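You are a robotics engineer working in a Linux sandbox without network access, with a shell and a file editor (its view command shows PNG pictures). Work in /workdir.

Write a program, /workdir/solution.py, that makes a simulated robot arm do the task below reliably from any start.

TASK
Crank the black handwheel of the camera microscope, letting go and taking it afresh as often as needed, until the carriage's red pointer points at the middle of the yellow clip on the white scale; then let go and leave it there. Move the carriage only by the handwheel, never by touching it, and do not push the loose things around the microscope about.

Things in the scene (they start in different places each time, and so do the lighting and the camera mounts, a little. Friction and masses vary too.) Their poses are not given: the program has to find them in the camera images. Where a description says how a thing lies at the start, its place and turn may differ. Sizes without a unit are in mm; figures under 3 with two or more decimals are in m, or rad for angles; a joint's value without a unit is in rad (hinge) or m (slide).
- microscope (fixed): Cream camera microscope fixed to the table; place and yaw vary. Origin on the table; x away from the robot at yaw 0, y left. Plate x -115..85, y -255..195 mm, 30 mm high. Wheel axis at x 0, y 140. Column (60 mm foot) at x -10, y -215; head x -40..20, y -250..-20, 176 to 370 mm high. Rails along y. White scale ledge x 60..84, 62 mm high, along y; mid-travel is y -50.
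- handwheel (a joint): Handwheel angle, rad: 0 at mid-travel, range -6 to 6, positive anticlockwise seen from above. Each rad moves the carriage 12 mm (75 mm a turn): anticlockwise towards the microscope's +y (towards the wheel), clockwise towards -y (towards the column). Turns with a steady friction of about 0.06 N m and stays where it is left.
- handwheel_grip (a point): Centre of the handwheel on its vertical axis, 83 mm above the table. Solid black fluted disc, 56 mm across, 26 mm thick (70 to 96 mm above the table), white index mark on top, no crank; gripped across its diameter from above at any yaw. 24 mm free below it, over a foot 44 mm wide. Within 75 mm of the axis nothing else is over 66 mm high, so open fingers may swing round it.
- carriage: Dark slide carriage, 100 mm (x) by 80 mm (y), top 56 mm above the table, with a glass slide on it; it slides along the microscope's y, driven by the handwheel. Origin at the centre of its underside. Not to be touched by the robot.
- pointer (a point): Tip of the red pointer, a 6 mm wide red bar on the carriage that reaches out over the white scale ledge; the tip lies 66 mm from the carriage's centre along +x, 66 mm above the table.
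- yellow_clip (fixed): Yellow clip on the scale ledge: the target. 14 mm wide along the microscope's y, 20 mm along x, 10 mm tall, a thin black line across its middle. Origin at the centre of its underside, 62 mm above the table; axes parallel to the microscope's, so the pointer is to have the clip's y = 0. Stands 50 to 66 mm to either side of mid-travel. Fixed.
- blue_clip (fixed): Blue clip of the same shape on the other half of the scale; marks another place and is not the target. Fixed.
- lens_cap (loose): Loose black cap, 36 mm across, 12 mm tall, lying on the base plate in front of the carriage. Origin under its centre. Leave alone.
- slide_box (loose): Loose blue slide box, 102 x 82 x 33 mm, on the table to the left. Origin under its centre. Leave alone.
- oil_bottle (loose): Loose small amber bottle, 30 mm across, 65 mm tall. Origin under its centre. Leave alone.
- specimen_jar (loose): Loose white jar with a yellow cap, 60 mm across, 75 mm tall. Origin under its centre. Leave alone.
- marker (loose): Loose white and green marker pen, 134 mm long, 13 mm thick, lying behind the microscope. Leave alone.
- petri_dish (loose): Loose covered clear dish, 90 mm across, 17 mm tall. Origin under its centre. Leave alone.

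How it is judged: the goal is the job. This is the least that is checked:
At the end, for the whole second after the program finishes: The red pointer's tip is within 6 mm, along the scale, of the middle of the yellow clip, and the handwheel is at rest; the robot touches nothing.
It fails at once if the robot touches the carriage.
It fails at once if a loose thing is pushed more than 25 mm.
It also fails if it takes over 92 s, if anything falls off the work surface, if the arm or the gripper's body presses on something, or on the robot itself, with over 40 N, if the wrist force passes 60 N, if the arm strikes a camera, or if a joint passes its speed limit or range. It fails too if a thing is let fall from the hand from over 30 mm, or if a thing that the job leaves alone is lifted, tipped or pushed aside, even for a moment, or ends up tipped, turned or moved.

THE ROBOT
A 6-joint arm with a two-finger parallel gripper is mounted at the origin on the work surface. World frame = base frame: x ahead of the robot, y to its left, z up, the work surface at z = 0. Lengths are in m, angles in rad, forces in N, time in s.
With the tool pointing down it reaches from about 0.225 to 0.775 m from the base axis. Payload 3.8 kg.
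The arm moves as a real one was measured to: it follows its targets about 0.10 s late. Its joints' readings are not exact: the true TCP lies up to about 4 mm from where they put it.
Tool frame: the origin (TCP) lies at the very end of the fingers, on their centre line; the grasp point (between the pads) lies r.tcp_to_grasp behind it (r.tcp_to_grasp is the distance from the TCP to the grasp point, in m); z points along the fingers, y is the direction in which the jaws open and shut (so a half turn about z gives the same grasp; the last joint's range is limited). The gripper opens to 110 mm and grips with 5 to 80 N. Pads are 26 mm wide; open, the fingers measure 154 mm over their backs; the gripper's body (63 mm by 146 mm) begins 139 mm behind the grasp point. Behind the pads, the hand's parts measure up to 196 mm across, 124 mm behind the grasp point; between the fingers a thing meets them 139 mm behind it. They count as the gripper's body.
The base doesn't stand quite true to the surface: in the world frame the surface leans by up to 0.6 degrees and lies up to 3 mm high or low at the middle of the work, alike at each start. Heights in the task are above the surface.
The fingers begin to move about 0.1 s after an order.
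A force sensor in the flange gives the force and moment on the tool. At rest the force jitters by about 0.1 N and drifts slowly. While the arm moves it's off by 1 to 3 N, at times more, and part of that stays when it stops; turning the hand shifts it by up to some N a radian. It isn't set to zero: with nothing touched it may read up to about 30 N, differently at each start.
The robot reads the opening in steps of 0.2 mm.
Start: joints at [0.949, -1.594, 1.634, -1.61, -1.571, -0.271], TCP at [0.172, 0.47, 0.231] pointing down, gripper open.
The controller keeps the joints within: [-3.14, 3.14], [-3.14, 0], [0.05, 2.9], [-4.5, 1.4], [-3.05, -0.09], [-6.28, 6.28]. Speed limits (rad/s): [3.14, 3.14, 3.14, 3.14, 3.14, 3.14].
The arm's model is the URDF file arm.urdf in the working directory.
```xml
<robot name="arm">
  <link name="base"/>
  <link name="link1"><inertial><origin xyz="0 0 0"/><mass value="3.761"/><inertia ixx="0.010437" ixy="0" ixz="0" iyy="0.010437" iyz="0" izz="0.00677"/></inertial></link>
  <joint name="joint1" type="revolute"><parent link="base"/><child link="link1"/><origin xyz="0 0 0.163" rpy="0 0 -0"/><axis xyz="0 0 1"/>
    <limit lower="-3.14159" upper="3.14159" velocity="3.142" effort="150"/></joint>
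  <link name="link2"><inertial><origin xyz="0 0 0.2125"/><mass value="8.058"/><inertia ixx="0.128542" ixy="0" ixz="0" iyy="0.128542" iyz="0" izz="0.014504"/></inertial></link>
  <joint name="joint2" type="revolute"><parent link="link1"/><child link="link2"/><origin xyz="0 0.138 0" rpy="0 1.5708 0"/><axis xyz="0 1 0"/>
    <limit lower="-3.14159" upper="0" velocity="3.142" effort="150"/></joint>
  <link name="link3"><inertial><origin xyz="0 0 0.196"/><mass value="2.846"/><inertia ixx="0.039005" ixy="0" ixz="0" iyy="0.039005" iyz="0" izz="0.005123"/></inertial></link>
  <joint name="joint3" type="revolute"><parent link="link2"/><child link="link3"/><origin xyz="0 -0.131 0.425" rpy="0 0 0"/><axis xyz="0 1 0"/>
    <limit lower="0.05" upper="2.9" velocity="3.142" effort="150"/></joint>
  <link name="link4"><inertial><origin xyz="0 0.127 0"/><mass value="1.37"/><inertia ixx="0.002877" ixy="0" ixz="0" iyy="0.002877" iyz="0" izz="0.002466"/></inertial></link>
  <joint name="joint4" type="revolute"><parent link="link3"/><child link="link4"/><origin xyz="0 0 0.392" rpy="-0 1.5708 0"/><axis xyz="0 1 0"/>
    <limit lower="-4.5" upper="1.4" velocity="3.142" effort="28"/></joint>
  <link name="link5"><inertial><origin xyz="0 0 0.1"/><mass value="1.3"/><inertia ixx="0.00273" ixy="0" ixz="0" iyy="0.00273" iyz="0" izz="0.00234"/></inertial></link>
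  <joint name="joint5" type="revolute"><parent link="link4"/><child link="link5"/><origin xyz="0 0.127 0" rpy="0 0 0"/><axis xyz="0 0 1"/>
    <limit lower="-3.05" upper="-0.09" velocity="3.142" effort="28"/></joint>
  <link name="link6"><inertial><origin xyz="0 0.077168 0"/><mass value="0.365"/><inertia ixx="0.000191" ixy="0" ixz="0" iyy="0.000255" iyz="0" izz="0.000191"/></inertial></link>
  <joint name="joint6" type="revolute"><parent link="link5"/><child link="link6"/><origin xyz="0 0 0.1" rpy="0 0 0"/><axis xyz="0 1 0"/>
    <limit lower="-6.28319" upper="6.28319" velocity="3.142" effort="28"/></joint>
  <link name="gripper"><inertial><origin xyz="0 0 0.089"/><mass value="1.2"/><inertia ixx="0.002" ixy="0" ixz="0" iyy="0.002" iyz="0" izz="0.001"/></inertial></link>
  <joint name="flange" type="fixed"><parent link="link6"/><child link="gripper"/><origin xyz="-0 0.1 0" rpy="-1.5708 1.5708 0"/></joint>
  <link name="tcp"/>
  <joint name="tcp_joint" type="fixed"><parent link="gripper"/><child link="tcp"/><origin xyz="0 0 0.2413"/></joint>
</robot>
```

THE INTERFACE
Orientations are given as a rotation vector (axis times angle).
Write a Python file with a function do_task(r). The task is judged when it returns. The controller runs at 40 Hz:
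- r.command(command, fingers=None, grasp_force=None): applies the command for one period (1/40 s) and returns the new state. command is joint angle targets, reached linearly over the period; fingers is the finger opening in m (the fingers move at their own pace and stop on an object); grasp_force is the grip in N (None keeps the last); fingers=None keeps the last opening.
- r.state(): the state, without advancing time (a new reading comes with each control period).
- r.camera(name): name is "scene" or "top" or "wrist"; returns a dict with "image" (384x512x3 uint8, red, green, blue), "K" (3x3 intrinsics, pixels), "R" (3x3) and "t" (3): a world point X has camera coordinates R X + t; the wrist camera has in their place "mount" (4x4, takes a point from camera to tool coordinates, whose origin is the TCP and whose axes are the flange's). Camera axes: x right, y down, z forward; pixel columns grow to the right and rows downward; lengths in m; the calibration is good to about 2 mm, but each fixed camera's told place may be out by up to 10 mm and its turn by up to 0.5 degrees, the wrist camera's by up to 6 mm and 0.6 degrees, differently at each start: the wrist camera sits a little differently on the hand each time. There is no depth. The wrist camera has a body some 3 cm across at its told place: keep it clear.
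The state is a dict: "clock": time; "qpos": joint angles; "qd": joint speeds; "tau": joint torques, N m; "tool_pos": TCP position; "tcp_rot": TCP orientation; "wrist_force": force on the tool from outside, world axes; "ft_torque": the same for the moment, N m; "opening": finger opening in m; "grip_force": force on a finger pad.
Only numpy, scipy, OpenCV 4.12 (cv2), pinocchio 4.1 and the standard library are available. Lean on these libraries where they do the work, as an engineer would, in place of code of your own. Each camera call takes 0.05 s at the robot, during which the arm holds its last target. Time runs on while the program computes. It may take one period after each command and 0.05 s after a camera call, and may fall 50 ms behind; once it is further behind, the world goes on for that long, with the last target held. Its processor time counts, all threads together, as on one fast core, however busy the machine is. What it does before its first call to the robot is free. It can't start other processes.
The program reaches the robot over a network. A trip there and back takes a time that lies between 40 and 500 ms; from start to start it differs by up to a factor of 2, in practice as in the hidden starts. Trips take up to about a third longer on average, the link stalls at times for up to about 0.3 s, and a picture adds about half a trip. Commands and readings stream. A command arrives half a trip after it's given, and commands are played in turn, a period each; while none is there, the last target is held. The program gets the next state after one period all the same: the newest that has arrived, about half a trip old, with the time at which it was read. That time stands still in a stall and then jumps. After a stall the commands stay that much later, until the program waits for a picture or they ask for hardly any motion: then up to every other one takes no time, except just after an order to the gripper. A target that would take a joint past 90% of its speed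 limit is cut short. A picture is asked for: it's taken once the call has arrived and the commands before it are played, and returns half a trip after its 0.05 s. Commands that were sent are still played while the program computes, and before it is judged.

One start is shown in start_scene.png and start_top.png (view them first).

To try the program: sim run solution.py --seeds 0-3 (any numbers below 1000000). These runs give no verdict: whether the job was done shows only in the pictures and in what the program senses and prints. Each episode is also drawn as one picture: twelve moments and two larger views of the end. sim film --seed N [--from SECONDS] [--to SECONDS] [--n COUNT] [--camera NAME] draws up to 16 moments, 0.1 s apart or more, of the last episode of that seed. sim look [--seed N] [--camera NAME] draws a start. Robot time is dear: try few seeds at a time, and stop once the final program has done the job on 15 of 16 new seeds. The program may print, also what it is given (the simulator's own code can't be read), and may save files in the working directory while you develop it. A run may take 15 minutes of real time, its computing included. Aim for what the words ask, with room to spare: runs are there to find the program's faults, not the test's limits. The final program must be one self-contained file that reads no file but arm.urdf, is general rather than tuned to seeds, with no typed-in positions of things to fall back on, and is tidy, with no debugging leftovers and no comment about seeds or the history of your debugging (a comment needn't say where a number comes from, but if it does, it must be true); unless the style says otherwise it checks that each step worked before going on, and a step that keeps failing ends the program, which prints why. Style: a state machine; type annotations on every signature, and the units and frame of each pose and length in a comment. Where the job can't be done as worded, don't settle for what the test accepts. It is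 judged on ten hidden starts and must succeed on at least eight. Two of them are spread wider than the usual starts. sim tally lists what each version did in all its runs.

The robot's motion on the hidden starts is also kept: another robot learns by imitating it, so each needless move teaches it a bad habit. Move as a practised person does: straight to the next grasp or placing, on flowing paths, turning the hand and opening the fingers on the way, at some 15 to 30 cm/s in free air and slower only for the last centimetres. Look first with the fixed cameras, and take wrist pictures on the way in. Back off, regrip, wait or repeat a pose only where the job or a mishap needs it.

View /workdir/start_scene.png

View /workdir/start_top.png

```bash
cd /workdir; ls -la; sim --help; sim run --help; sim look --help; nproc; python3 -c "import matplotlib; print(1)"
```

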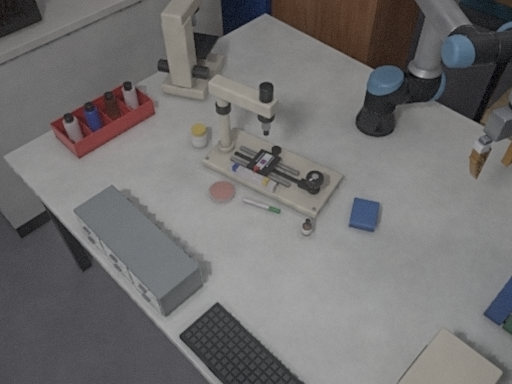

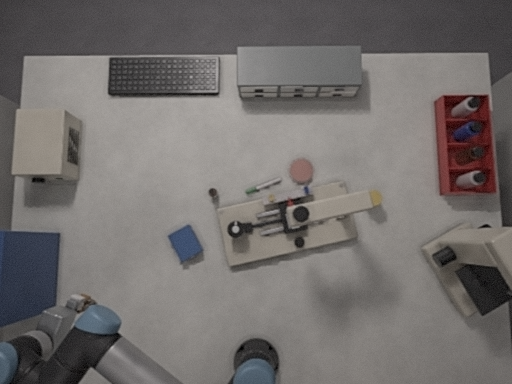

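```text
total 532
drwxr-xr-x  3 agent agent   4096 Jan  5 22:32 .
drwxr-xr-x 23 root  root    4096 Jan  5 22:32 ..
-rw-r--r--  1 agent agent   2853 Jan  1  1970 arm.urdf
drwxr-xr-x  2 agent agent   4096 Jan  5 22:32 pics
-rw-r--r--  1 agent agent 266137 Jan  1  1970 start_scene.png
-rw-r--r--  1 agent agent 261567 Jan  1  1970 start_top.png
usage: sim [-h] {run,look,film,tally} ...

positional arguments:
  {run,look,film,tally}

options:
  -h, --help            show this help message and exit
usage: sim run [-h] [--seeds SEEDS] [--film] program

positional arguments:
  program

options:
  -h, --help     show this help message and exit
  --seeds SEEDS
  --film
usage: sim look [-h] [--seed SEED] [--camera CAMERA]

options:
  -h, --help       show this help message and exit
  --seed SEED
  --camera CAMERA
4
Traceback (most recent call last):
  File "<string>", line 1, in <module>
    import matplotlib; print(1)
    ^^^^^^^^^^^^^^^^^
ModuleNotFoundError: No module named 'matplotlib'
```

```bash
cd /workdir; mkdir -p data; cat > grab.py <<'E'
import numpy as np, pickle, time
def do_task(r):
    d={}
    s=r.state(); print(s, r.tcp_to_grasp, [a for a in dir(r) if not a.startswith('_')])
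    for n in ("top","scene","wrist"):
        d[n]=r.camera(n); print(n, r.state()["clock"], {k:np.round(v,4).tolist() for k,v in d[n].items() if k!="image"})
    d["s"]=s
    pickle.dump(d,open("data/g_%d.pkl"%(time.time()*1000),"wb"))
E
sim run grab.py --seeds 0-2; ls data pics; for s in 1 2 3; do sim look --seed $s; done; sim look --seed 1 --camera wrist; sim tally
```

```text
seed 0: ran (2.21 s)
  peaks (forces smoothed over 0.04 s; joint_speed as a share of its limit): {'wrist_N': 0.03, 'joint_speed': 0.0}
  printed:
    {'clock': 0.0, 'qpos': array([ 0.948696, -1.594296,  1.6338  , -1.610304, -1.5708  , -0.271308]), 'qd': array([ 0.00031197, -0.00020781, -0.00114824, -0.00036547, -0.00130473,
           -0.00029264]), 'tau': array([ 2.73614850e-03, -2.35668953e+01, -2.45604168e+01, -2.84907824e+00,
           -1.34613258e-02,  1.31924577e-02]), 'tool_pos': array([0.17181775, 0.46955071, 0.23110148]), 'tcp_rot': array([-1.79971867e+00,  2.57499275e+00, -3.52499560e-06]), 'wrist_force': array([  3.51313626,   6.17186702, -10.30085397]), 'ft_torque': array([ 0.26811268, -0.04047091,  0.06841346]), 'grip_force': 0.0, 'opening': 0.11051699999999999} 0.0189 ['PlanningError', 'camera', 'command', 'state', 'tcp_to_grasp']
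    top 0.2167 {'K': [[396.5474, 0.0, 264.1499], [0.0, 396.5474, 189.4683], [0.0, 0.0, 1.0]], 'R': [[-0.0102, -0.9999, -0.0049], [-0.9902, 0.0108, -0.1389], [0.139, 0.0035, -0.9903]], 't': [-0.0381, 0.586, 1.3044]}
    scene 0.5333 {'K': [[486.4912, 0.0, 261.069], [0.0, 486.4912, 188.0545], [0.0, 0.0, 1.0]], 'R': [[-0.7138, 0.7002, 0.0155], [0.5349, 0.5593, -0.6333], [-0.4521, -0.4437, -0.7738]], 't': [0.4142, -0.2399, 1.8714]}
    wrist 0.825 {'K': [[411.7567, 0.0, 258.9511], [0.0, 411.7567, 187.6559], [0.0, 0.0, 1.0]], 'mount': [[-0.0003, 0.9709, 0.2397, -0.0795], [-1.0, -0.0003, 0.0003, 0.0057], [0.0004, -0.2397, 0.9709, -0.2201], [0.0, 0.0, 0.0, 1.0]]}
seed 1: ran (2.48 s)
  peaks (forces smoothed over 0.04 s; joint_speed as a share of its limit): {'wrist_N': 0.03, 'joint_speed': 0.0}
  printed:
    {'clock': 0.0, 'qpos': array([ 0.948696, -1.594296,  1.6338  , -1.610304, -1.5708  , -0.271296]), 'qd': array([-4.43121300e-04,  3.24478406e-04, -9.87192008e-04,  4.35343126e-05,
            7.96467842e-04,  6.60115494e-04]), 'tau': array([ 9.88336746e-03, -2.36101145e+01, -2.45441044e+01, -2.84418362e+00,
            2.29593113e-02,  3.07011894e-02]), 'tool_pos': array([0.17181775, 0.46955071, 0.23110148]), 'tcp_rot': array([-1.79970322e+00,  2.57500355e+00, -3.52495145e-06]), 'wrist_force': array([ 0.75874849, -6.29762456, -2.66737934]), 'ft_torque': array([ 0.01423954, -0.02306666,  0.07771491]), 'grip_force': 0.0, 'opening': 0.11051699999999999} 0.0189 ['PlanningError', 'camera', 'command', 'state', 'tcp_to_grasp']
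    top 0.2583 {'K': [[396.5474, 0.0, 264.1499], [0.0, 396.5474, 189.4683], [0.0, 0.0, 1.0]], 'R': [[-0.0198, -0.9997, -0.0129], [-0.9889, 0.0215, -0.1467], [0.147, 0.0099, -0.9891]], 't': [-0.0115, 0.5768, 1.3208]}
    scene 0.675 {'K': [[486.4912, 0.0, 261.069], [0.0, 486.4912, 188.0545], [0.0, 0.0, 1.0]], 'R': [[-0.6999, 0.7142, 0.0111], [0.5476, 0.5465, -0.6337], [-0.4586, -0.4374, -0.7735]], 't': [0.4107, -0.2652, 1.8357]}
    wrist 1.0667 {'K': [[411.7567, 0.0, 258.9511], [0.0, 411.7567, 187.6559], [0.0, 0.0, 1.0]], 'mount': [[-0.0003, 0.9709, 0.2397, -0.0795], [-1.0, -0.0003, 0.0003, 0.0057], [0.0004, -0.2397, 0.9709, -0.2201], [0.0, 0.0, 0.0, 1.0]]}
seed 2: ran (2.56 s)
  peaks (forces smoothed over 0.04 s; joint_speed as a share of its limit): {'wrist_N': 0.03, 'joint_speed': 0.0}
  printed:
    {'clock': 0.0, 'qpos': array([ 0.948696, -1.594296,  1.6338  , -1.610304, -1.5708  , -0.271296]), 'qd': array([-0.00057929, -0.00035727,  0.00063962,  0.00048295,  0.00026738,
           -0.00109554]), 'tau': array([ 2.85454964e-03, -2.36391669e+01, -2.45617048e+01, -2.84973528e+00,
           -1.04707029e-02, -2.37323440e-02]), 'tool_pos': array([0.17181775, 0.46955071, 0.23110148]), 'tcp_rot': array([-1.79970322e+00,  2.57500355e+00, -3.52495145e-06]), 'wrist_force': array([-0.26785693, -2.05956678, -8.95003871]), 'ft_torque': array([-0.04353732, -0.12367767,  0.03140615]), 'grip_force': 0.0, 'opening': 0.11051699999999999} 0.0189 ['PlanningError', 'camera', 'command', 'state', 'tcp_to_grasp']
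    top 0.3 {'K': [[396.5474, 0.0, 264.1499], [0.0, 396.5474, 189.4683], [0.0, 0.0, 1.0]], 'R': [[0.0139, -0.9998, 0.0168], [-0.9893, -0.0161, -0.1449], [0.1452, -0.0146, -0.9893]], 't': [-0.0509, 0.5896, 1.3287]}
    scene 0.6917 {'K': [[486.4912, 0.0, 261.069], [0.0, 486.4912, 188.0545], [0.0, 0.0, 1.0]], 'R': [[-0.7045, 0.7097, -0.0087], [0.5495, 0.5377, -0.6395], [-0.4491, -0.4553, -0.7688]], 't': [0.4329, -0.2626, 1.8674]}
    wrist 1.1333 {'K': [[411.7567, 0.0, 258.9511], [0.0, 411.7567, 187.6559], [0.0, 0.0, 1.0]], 'mount': [[-0.0003, 0.9709, 0.2397, -0.0795], [-1.0, -0.0003, 0.0003, 0.0057], [0.0004, -0.2397, 0.9709, -0.2201], [0.0, 0.0, 0.0, 1.0]]}
3 run
data:
g_1799188431714.pkl
g_1799188431789.pkl
g_1799188431800.pkl

pics:
picture: /workdir/pics/look_1.png
picture: /workdir/pics/look_2.png
picture: /workdir/pics/look_3.png
picture: /workdir/pics/look_4.png
version 1, grab.py: 3 runs, on seeds 0-2; peak wrist force 0 N, highest fall 0 mm, largest shift of a thing to be left alone 0 mm
The program as it stands hasn't run.
```

```bash
cd /workdir; for s in 4 5 6 7 8 9 10 11 12 13 14 15; do sim look --seed $s --camera top; done; python3 -c "
import cv2,numpy as np
for i in (1,4,5): print(cv2.imread('pics/look_%d.png'%i).shape)
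ims=[cv2.imread('pics/look_%d.png'%i) for i in range(5,17)]
cv2.imwrite('data/m.png',np.vstack([np.hstack(ims[i*3:i*3+3]) for i in range(4)]))
"
```

View /workdir/data/m.png

View /workdir/pics/look_4.png

```text
picture: /workdir/pics/look_5.png
picture: /workdir/pics/look_6.png
picture: /workdir/pics/look_7.png
picture: /workdir/pics/look_8.png
picture: /workdir/pics/look_9.png
picture: /workdir/pics/look_10.png
picture: /workdir/pics/look_11.png
picture: /workdir/pics/look_12.png
picture: /workdir/pics/look_13.png
picture: /workdir/pics/look_14.png
picture: /workdir/pics/look_15.png
picture: /workdir/pics/look_16.png
(384, 512, 3)
(384, 512, 3)
(384, 512, 3)
```

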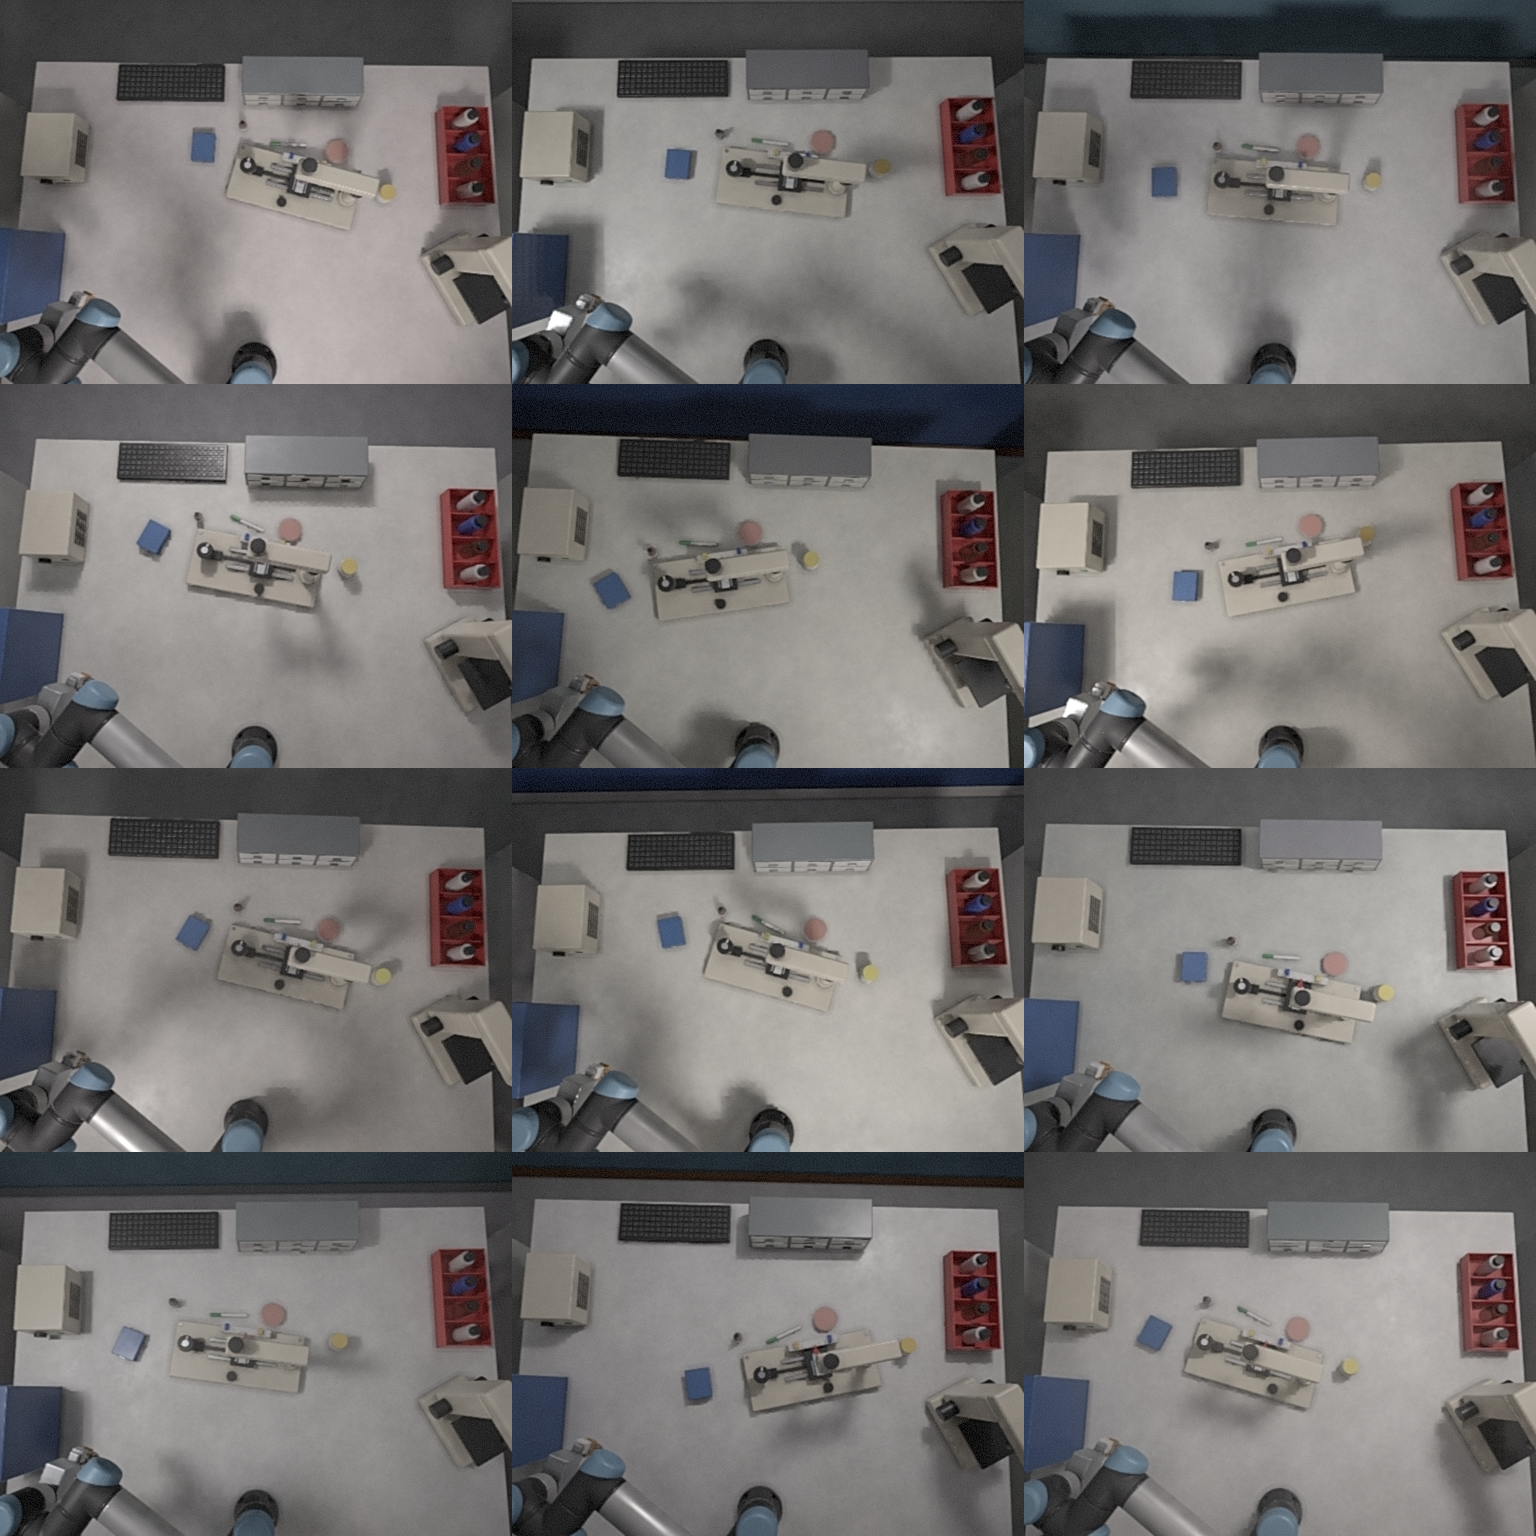

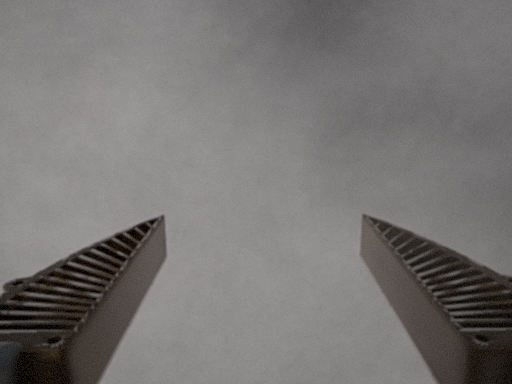

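```bash
cd /workdir; cat > z.py <<'E'
import cv2,numpy as np,pickle,glob
rows=[]
for f in sorted(glob.glob('data/g_*.pkl')):
    d=pickle.load(open(f,'rb')); row=[]
    for n in ('top','scene'):
        c=d[n]; print(n,-c['R'].T@c['t'])
        p=c['K']@(c['R']@[0.52,-0.1,0.05]+c['t']); u,v=(p[:2]/p[2]).astype(int)
        row.append(cv2.resize(c['image'][v-65:v+65,u-100:u+100,::-1],None,fx=4.5,fy=4.5,interpolation=cv2.INTER_CUBIC))
    rows.append(np.hstack(row))
cv2.imwrite('data/m.png',np.vstack(rows))
E
python3 z.py
```

View /workdir/data/m.png

```text
top [ 0.39857473 -0.04892879  1.37293116]
scene [1.27000458 0.67463198 1.28962069]
top [ 0.37613524 -0.03695394  1.39090387]
scene [1.27449631 0.65464036 1.24729106]
top [ 0.39107867 -0.0219705   1.40076104]
scene [1.28801729 0.68412094 1.27146701]
```

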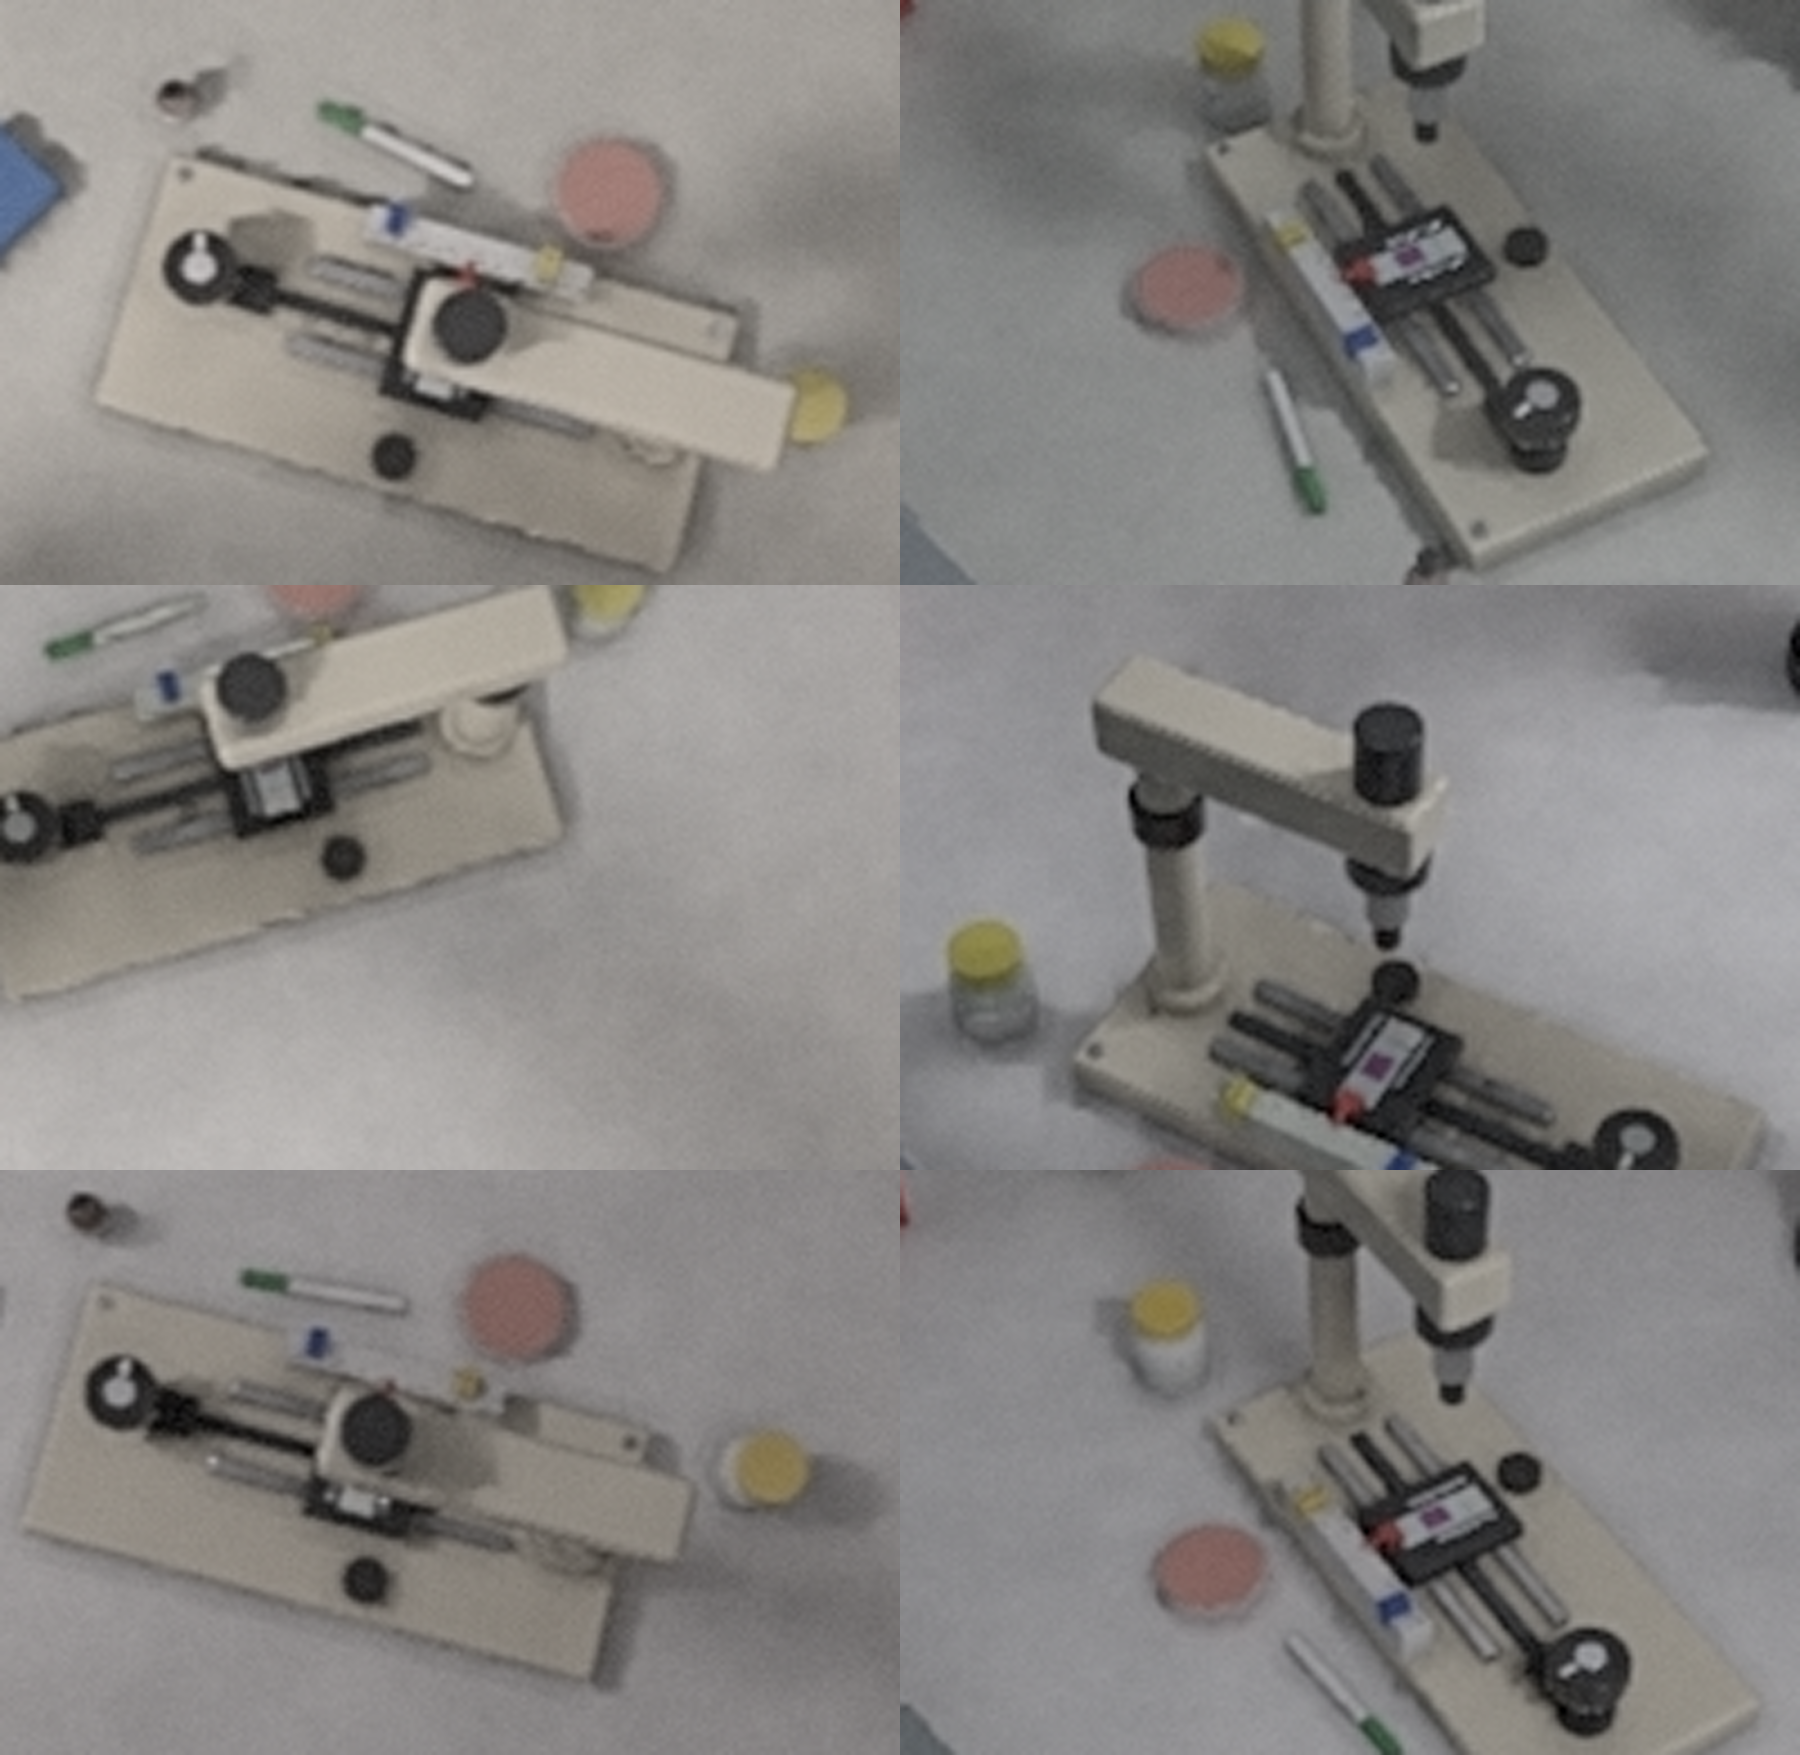

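```bash
cd /workdir; mkdir -p looks; time (for s in $(seq 100 139); do for c in top scene; do p=$(sim look --seed $s --camera $c | awk '{print $2}'); cp $p looks/${c}_$s.png; done; done; for s in $(seq 100 119); do p=$(sim look --seed $s --camera wrist | awk '{print $2}'); cp $p looks/wrist_$s.png; done); python3 -c "
import cv2,numpy as np
ims=[cv2.resize(cv2.imread('looks/scene_%d.png'%i)[70:260,150:390],None,fx=1.5,fy=1.5) for i in range(100,130)]
cv2.imwrite('data/m.png',np.vstack([np.hstack(ims[i*5:i*5+5]) for i in range(6)]))
ims=[cv2.imread('looks/wrist_%d.png'%i) for i in range(100,106)]
a=np.vstack([np.hstack(ims[i*3:i*3+3]) for i in range(2)])
z=[cv2.resize(np.hstack([i[190:270,120:184],i[190:270,335:399]]),None,fx=4,fy=4,interpolation=cv2.INTER_CUBIC) for i in ims]
cv2.imwrite('data/m2.png',np.vstack([a,np.hstack(z[:3]),np.hstack(z[3:])]))
"
```

View /workdir/data/m.png

View /workdir/data/m2.png

```text

real	1m10.230s
user	0m2.578s
sys	0m0.703s
```

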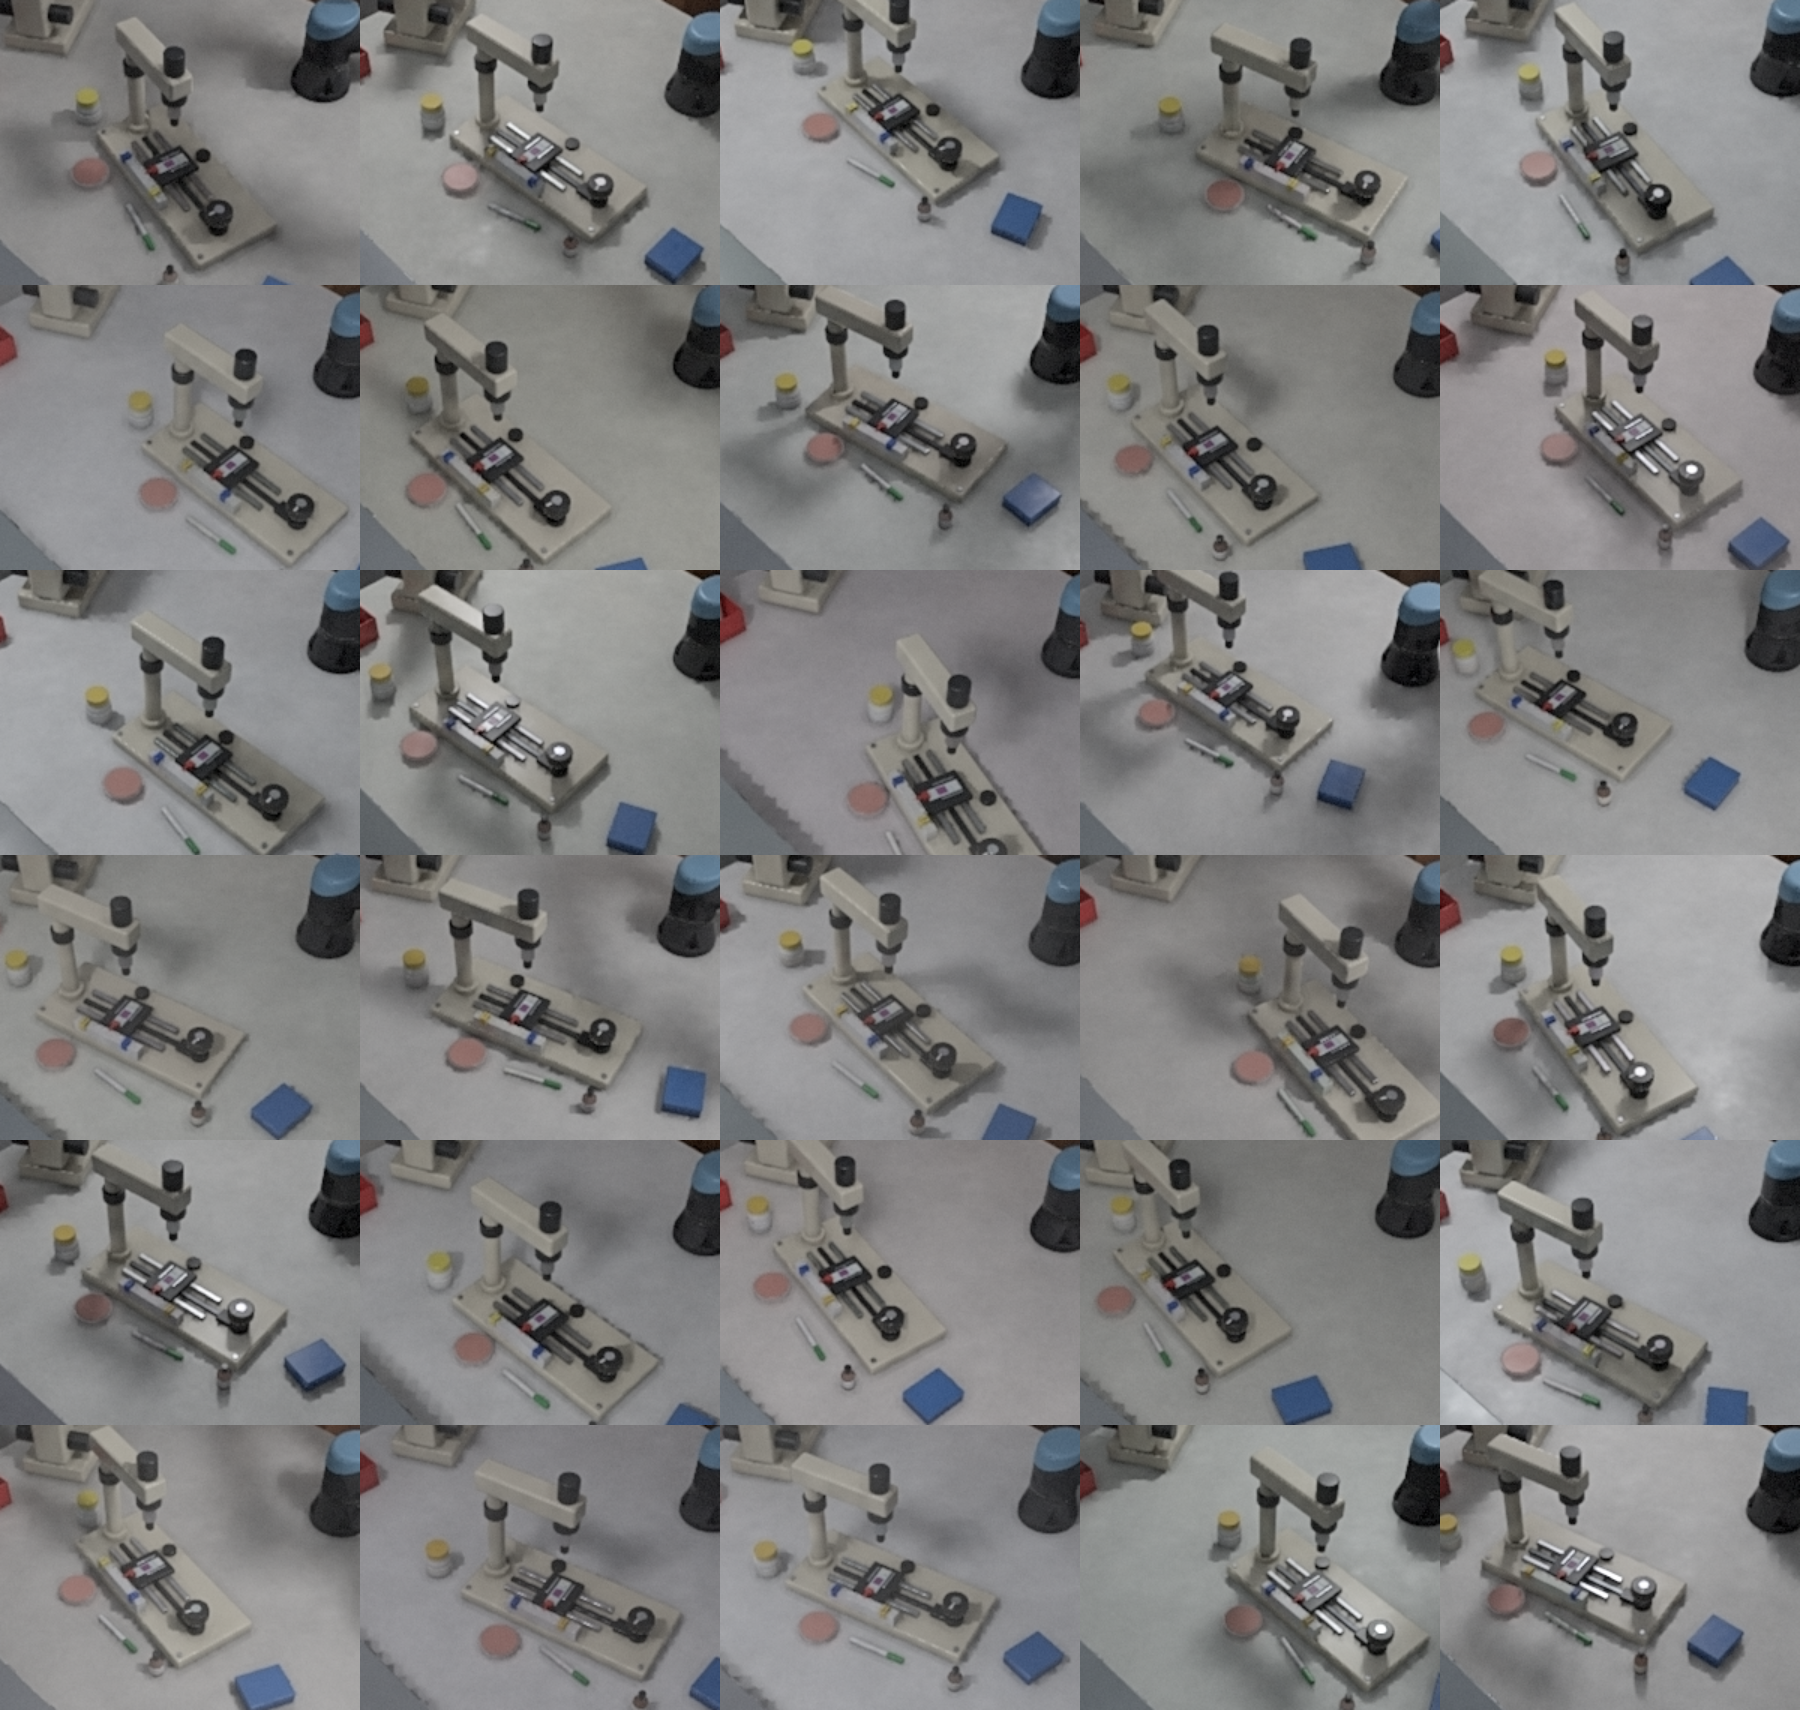

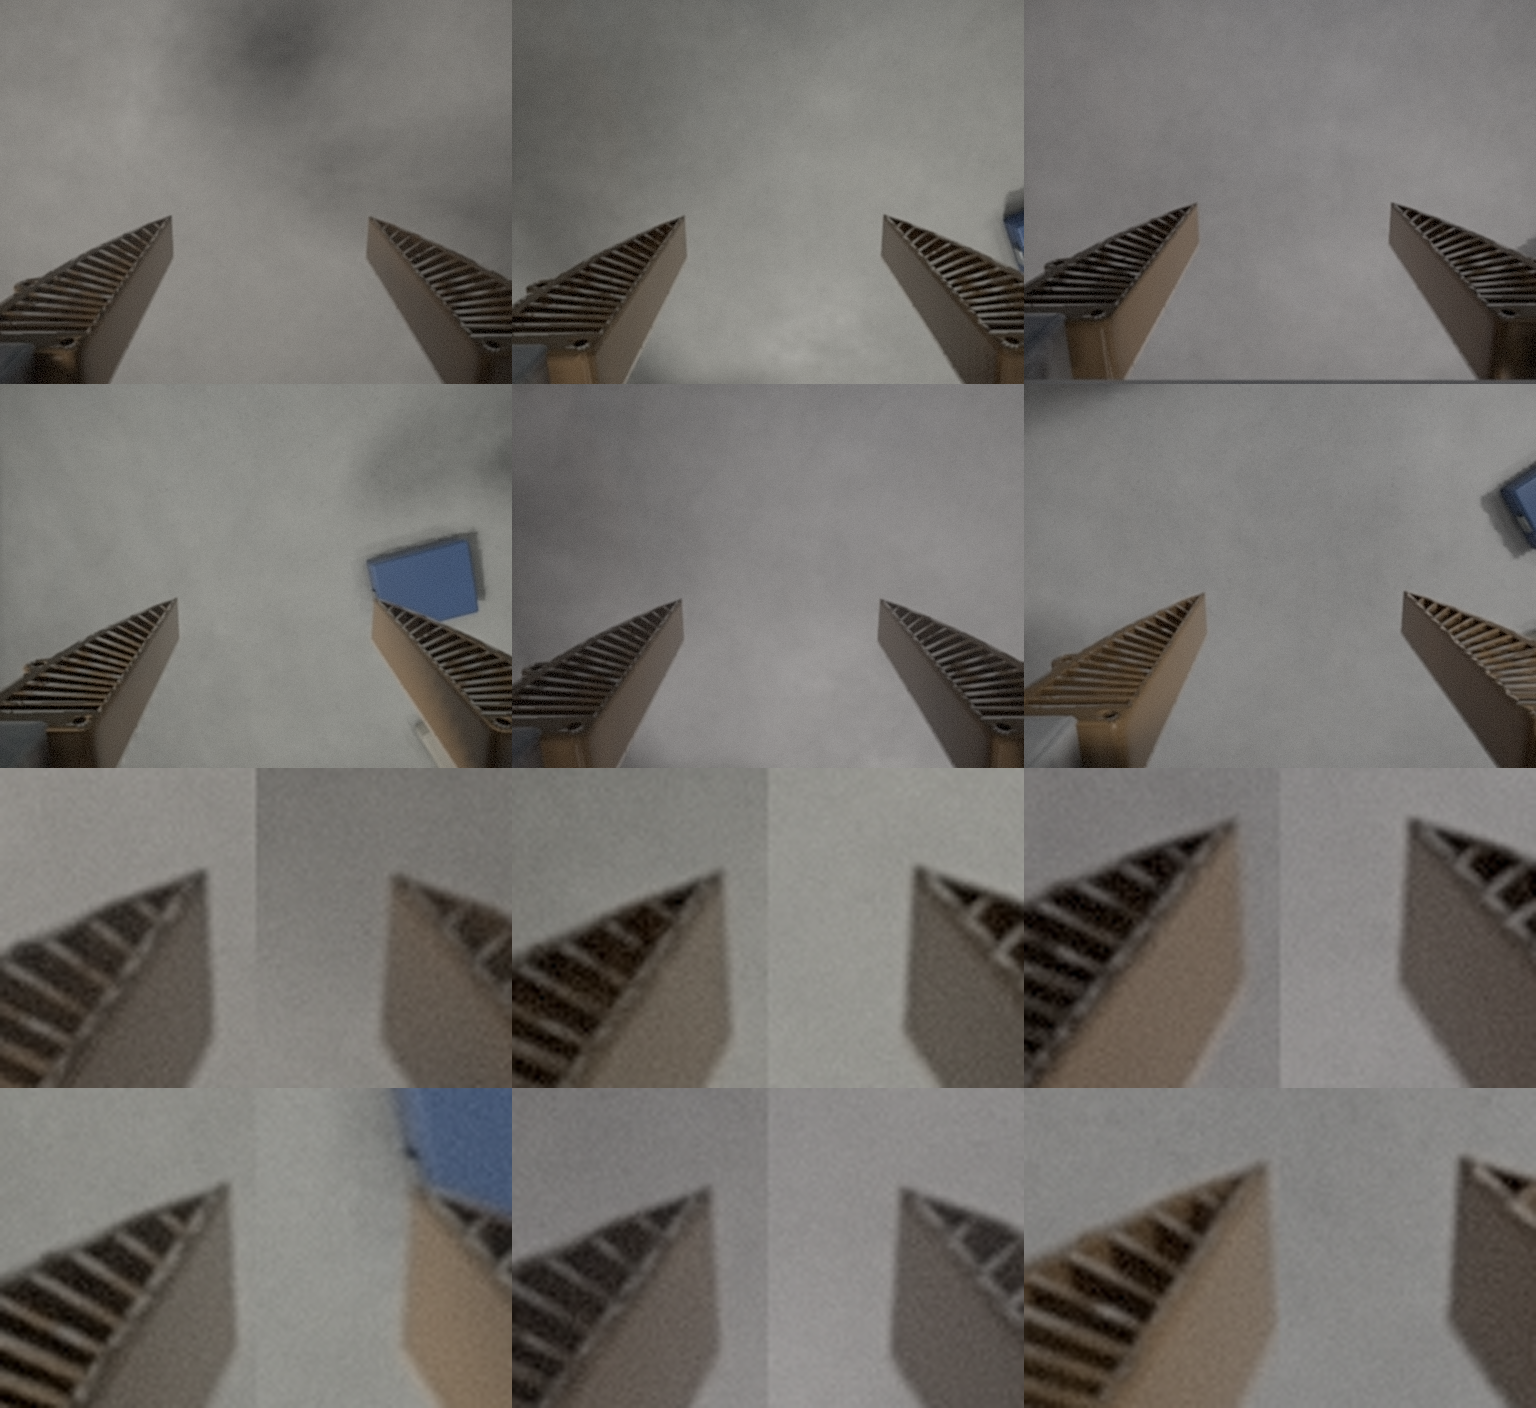

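```bash
cd /workdir; cat > base.py <<'E'
import cv2, numpy as np, pinocchio as pin
from scipy import ndimage
from scipy.spatial.transform import Rotation
DT=1/40
class View:
    def __init__(s,image,K,R,t): s.image=image.astype(np.float32); s.K,s.R,s.t=K,R,t
    def project(s,P):
        p=(P@s.R.T+s.t)@s.K.T; return p[...,:2]/p[...,2:]
    def sample(s,P):
        p=s.project(P).astype(np.float32); return cv2.remap(s.image,p[...,0],p[...,1],cv2.INTER_LINEAR,borderMode=cv2.BORDER_REPLICATE)
def find(view):
    step=.002
    g=np.stack(np.meshgrid(np.arange(.15,.85,step),np.arange(-.6,.6,step),[.096],indexing='ij'),-1)[:,:,0]
    flat=np.log(view.sample(g).mean(-1)+10)
    rr=np.hypot(*np.mgrid[-19:20,-19:20])*step
    t=cv2.GaussianBlur(((rr<.011)|(rr>.028)).astype(np.float32),(0,0),1.2)
    m=cv2.matchTemplate(flat,t,cv2.TM_CCOEFF_NORMED)
    pk=np.argwhere((m==ndimage.maximum_filter(m,15))&(m>.3))
    out=[]
    yaws=np.radians(np.arange(-90,90,.5))[:,None]; d=np.linspace(.05,.125,16)[None]
    for i,j in sorted(pk,key=lambda p:-m[tuple(p)])[:4]:
        c=g[i+19,j+19]
        def line(x): return np.log(view.sample(np.stack([c[0]+d*np.sin(yaws)+x*np.cos(yaws),c[1]-d*np.cos(yaws)+x*np.sin(yaws),0*d*yaws+.042],-1)).mean(-1)+10)
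        sc=(np.minimum(line(.017),line(-.017))-line(0)).mean(1)
        out.append((m[i,j],sc.max(),c,yaws[sc.argmax(),0]))
    return out
model=pin.buildModelFromUrdf('arm.urdf'); data=model.createData(); F=model.getFrameId('tcp')
def rot(p): return (Rotation.from_rotvec([p[3],p[4],0])*Rotation.from_euler('ZY',[p[5],np.pi])).as_matrix()
def ik(p,q):
    T=pin.SE3(rot(p),p[:3].copy()); q=q.copy()
    for _ in range(20):
        pin.framesForwardKinematics(model,data,q); e=pin.log6(data.oMf[F].actInv(T)).vector
        if np.linalg.norm(e)<1e-6: break
        q+=np.linalg.solve(pin.computeFrameJacobian(model,data,q,F),e)
    return q
E
cat > t1.py <<'E'
from base import *
import pickle,glob,time
d=pickle.load(open(sorted(glob.glob('data/g_*'))[0],'rb'))
for s in range(100,140):
  o=''
  for n in('top','scene'):
    c=d[n]; t=time.time(); r=find(View(cv2.imread(f'looks/{n}_{s}.png')[...,::-1],c['K'],c['R'],c['t']))
    o+='%s %.2f %.2f %s %5.1f | 2nd %.2f %.2f  (%.3f) '%(n,r[0][0],r[0][1],r[0][2][:2].round(3),np.degrees(r[0][3]),r[1][0],r[1][1],time.time()-t)
  print(s,o)
E
python3 t1.py
```

```text
100 top 0.67 0.45 [0.558 0.126] -14.5 | 2nd 0.65 0.03  (0.033) scene 0.66 0.53 [0.584 0.148] -22.5 | 2nd 0.66 0.30  (0.026) 
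101 top 0.76 1.03 [0.488 0.06 ]   2.0 | 2nd 0.65 0.05  (0.023) scene 0.71 0.35 [ 0.352 -0.19 ] -26.0 | 2nd 0.67 0.41  (0.023) 
102 top 0.71 0.68 [0.43 0.02]  -5.5 | 2nd 0.60 0.04  (0.023) scene 0.73 0.12 [ 0.282 -0.43 ] -27.0 | 2nd 0.69 0.38  (0.023) 
103 top 0.66 0.89 [0.42  0.168]  13.0 | 2nd 0.60 0.00  (0.025) scene 0.66 0.28 [ 0.382 -0.262] -28.0 | 2nd 0.66 0.21  (0.024) 
104 top 0.78 0.71 [0.574 0.092] -13.5 | 2nd 0.58 0.42  (0.025) scene 0.70 0.25 [ 0.362 -0.206] -26.5 | 2nd 0.62 0.22  (0.024) 
105 top 0.69 0.22 [0.472 0.026] -65.0 | 2nd 0.61 0.01  (0.024) scene 0.73 0.01 [ 0.492 -0.176] -39.0 | 2nd 0.69 0.34  (0.023) 
106 top 0.81 0.14 [ 0.662 -0.128]  41.0 | 2nd 0.63 0.03  (0.024) scene 0.68 0.02 [ 0.602 -0.344] -33.5 | 2nd 0.68 0.31  (0.023) 
107 top 0.75 0.89 [0.464 0.056]   8.5 | 2nd 0.63 0.01  (0.023) scene 0.71 0.37 [ 0.314 -0.244] -25.5 | 2nd 0.66 0.12  (0.023) 
108 top 0.83 0.07 [ 0.598 -0.214]  27.5 | 2nd 0.71 0.02  (0.024) scene 0.68 0.18 [ 0.388 -0.332] -52.0 | 2nd 0.67 0.39  (0.024) 
109 top 0.72 0.93 [0.492 0.104]  -7.5 | 2nd 0.63 0.09  (0.023) scene 0.73 0.24 [ 0.31  -0.166] -29.0 | 2nd 0.68 0.25  (0.022) 
110 top 0.72 0.93 [0.514 0.182]   0.0 | 2nd 0.68 0.18  (0.023) scene 0.71 0.25 [ 0.384 -0.06 ] -26.0 | 2nd 0.71 0.15  (0.023) 
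111 top 0.78 0.12 [ 0.586 -0.208]  71.5 | 2nd 0.75 0.89  (0.022) scene 0.69 0.35 [ 0.432 -0.262] -21.5 | 2nd 0.68 0.07  (0.023) 
112 top 0.77 0.20 [0.632 0.132] -50.5 | 2nd 0.61 0.01  (0.023) scene 0.66 0.22 [ 0.32 -0.03]  30.5 | 2nd 0.61 0.17  (0.023) 
113 top 0.73 0.55 [ 0.43  -0.068]   3.5 | 2nd 0.71 0.03  (0.023) scene 0.70 0.33 [ 0.324 -0.328] -25.5 | 2nd 0.68 0.14  (0.022) 
114 top 0.75 0.13 [ 0.552 -0.312] -17.0 | 2nd 0.68 0.72  (0.023) scene 0.66 0.01 [ 0.3   -0.488] -34.5 | 2nd 0.63 0.35  (0.023) 
115 top 0.81 0.26 [ 0.624 -0.192] -88.0 | 2nd 0.71 0.65  (0.023) scene 0.68 0.32 [ 0.544 -0.39 ] -17.5 | 2nd 0.67 0.11  (0.023) 
116 top 0.64 0.22 [ 0.536 -0.112] -47.0 | 2nd 0.61 0.53  (0.023) scene 0.66 0.18 [ 0.304 -0.284] -36.0 | 2nd 0.64 0.02  (0.023) 
117 top 0.69 0.11 [ 0.52  -0.142]  51.0 | 2nd 0.66 0.79  (0.023) scene 0.74 0.13 [ 0.412 -0.334] -25.5 | 2nd 0.68 0.28  (0.022) 
118 top 0.68 0.17 [0.478 0.09 ] -71.0 | 2nd 0.58 0.01  (0.023) scene 0.67 0.23 [ 0.316 -0.116] -35.0 | 2nd 0.64 0.12  (0.023) 
119 top 0.81 0.23 [ 0.62  -0.148] -80.0 | 2nd 0.71 0.94  (0.023) scene 0.72 0.32 [ 0.44  -0.186] -23.5 | 2nd 0.64 0.24  (0.023) 
120 top 0.74 0.94 [0.474 0.062]   6.0 | 2nd 0.64 0.10  (0.024) scene 0.71 0.27 [ 0.336 -0.232] -24.5 | 2nd 0.68 0.11  (0.023) 
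121 top 0.75 0.13 [ 0.546 -0.042]  39.0 | 2nd 0.72 0.60  (0.023) scene 0.68 0.52 [ 0.446 -0.258] -24.5 | 2nd 0.64 0.05  (0.023) 
122 top 0.77 0.09 [ 0.578 -0.278]  36.0 | 2nd 0.63 0.03  (0.023) scene 0.74 0.03 [ 0.552 -0.474]  14.5 | 2nd 0.66 0.20  (0.022) 
123 top 0.80 0.04 [ 0.582 -0.266] -32.0 | 2nd 0.58 0.80  (0.023) scene 0.66 0.32 [ 0.386 -0.436] -28.0 | 2nd 0.64 0.62  (0.023) 
124 top 0.77 0.20 [ 0.632 -0.132] -64.5 | 2nd 0.73 0.77  (0.023) scene 0.73 0.15 [ 0.472 -0.186] -19.5 | 2nd 0.69 0.14  (0.024) 
125 top 0.82 0.02 [ 0.546 -0.234]   7.0 | 2nd 0.66 0.57  (0.023) scene 0.66 0.45 [0.574 0.066] -23.5 | 2nd 0.65 0.18  (0.024) 
126 top 0.69 0.69 [0.478 0.138]  16.0 | 2nd 0.62 0.01  (0.024) scene 0.67 0.09 [ 0.268 -0.178] -60.5 | 2nd 0.65 0.32  (0.024) 
127 top 0.72 0.55 [0.452 0.072]  11.0 | 2nd 0.65 0.10  (0.024) scene 0.65 0.26 [ 0.486 -0.342] -20.5 | 2nd 0.65 0.10  (0.023) 
128 top 0.72 0.79 [0.484 0.208]  -1.5 | 2nd 0.66 0.01  (0.023) scene 0.72 0.34 [ 0.282 -0.052] -31.0 | 2nd 0.68 0.17  (0.023) 
129 top 0.75 0.07 [ 0.55  -0.264]  39.0 | 2nd 0.70 0.91  (0.024) scene 0.70 0.30 [ 0.406 -0.3  ] -21.0 | 2nd 0.68 0.21  (0.023) 
130 top 0.78 0.11 [ 0.548 -0.266]  61.5 | 2nd 0.61 0.78  (0.024) scene 0.72 0.20 [ 0.448 -0.49 ] -21.5 | 2nd 0.65 0.14  (0.024) 
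131 top 0.80 0.10 [ 0.686 -0.088] -75.5 | 2nd 0.70 0.90  (0.024) scene 0.71 0.19 [ 0.526 -0.172] -20.0 | 2nd 0.67 0.13  (0.024) 
132 top 0.62 0.27 [0.498 0.008] -75.0 | 2nd 0.60 0.00  (0.024) scene 0.67 0.16 [ 0.26  -0.162] -39.5 | 2nd 0.64 0.41  (0.023) 
133 top 0.81 0.22 [ 0.528 -0.224] -81.5 | 2nd 0.67 0.63  (0.024) scene 0.69 0.28 [ 0.454 -0.392] -23.0 | 2nd 0.67 0.30  (0.023) 
134 top 0.71 0.13 [ 0.52  -0.234]  85.5 | 2nd 0.70 0.73  (0.024) scene 0.71 0.28 [ 0.392 -0.33 ] -22.5 | 2nd 0.67 0.23  (0.024) 
135 top 0.79 0.10 [ 0.614 -0.008] -57.0 | 2nd 0.65 0.69  (0.025) scene 0.68 0.14 [ 0.392 -0.182] -34.0 | 2nd 0.64 0.03  (0.025) 
136 top 0.75 0.02 [ 0.422 -0.264]  34.5 | 2nd 0.74 0.45  (0.024) scene 0.71 0.35 [ 0.286 -0.306] -27.0 | 2nd 0.68 0.28  (0.023) 
137 top 0.73 0.32 [ 0.622 -0.064] -66.5 | 2nd 0.63 0.67  (0.024) scene 0.69 0.39 [ 0.494 -0.26 ] -22.0 | 2nd 0.66 0.14  (0.023) 
138 top 0.74 0.05 [0.662 0.07 ]  47.0 | 2nd 0.64 0.02  (0.023) scene 0.69 0.01 [ 0.766 -0.152] -23.5 | 2nd 0.65 0.05  (0.023) 
139 top 0.69 0.67 [0.488 0.058] -16.5 | 2nd 0.57 0.06  (0.023) scene 0.66 0.71 [0.482 0.1  ] -26.0 | 2nd 0.66 0.42  (0.023)
```

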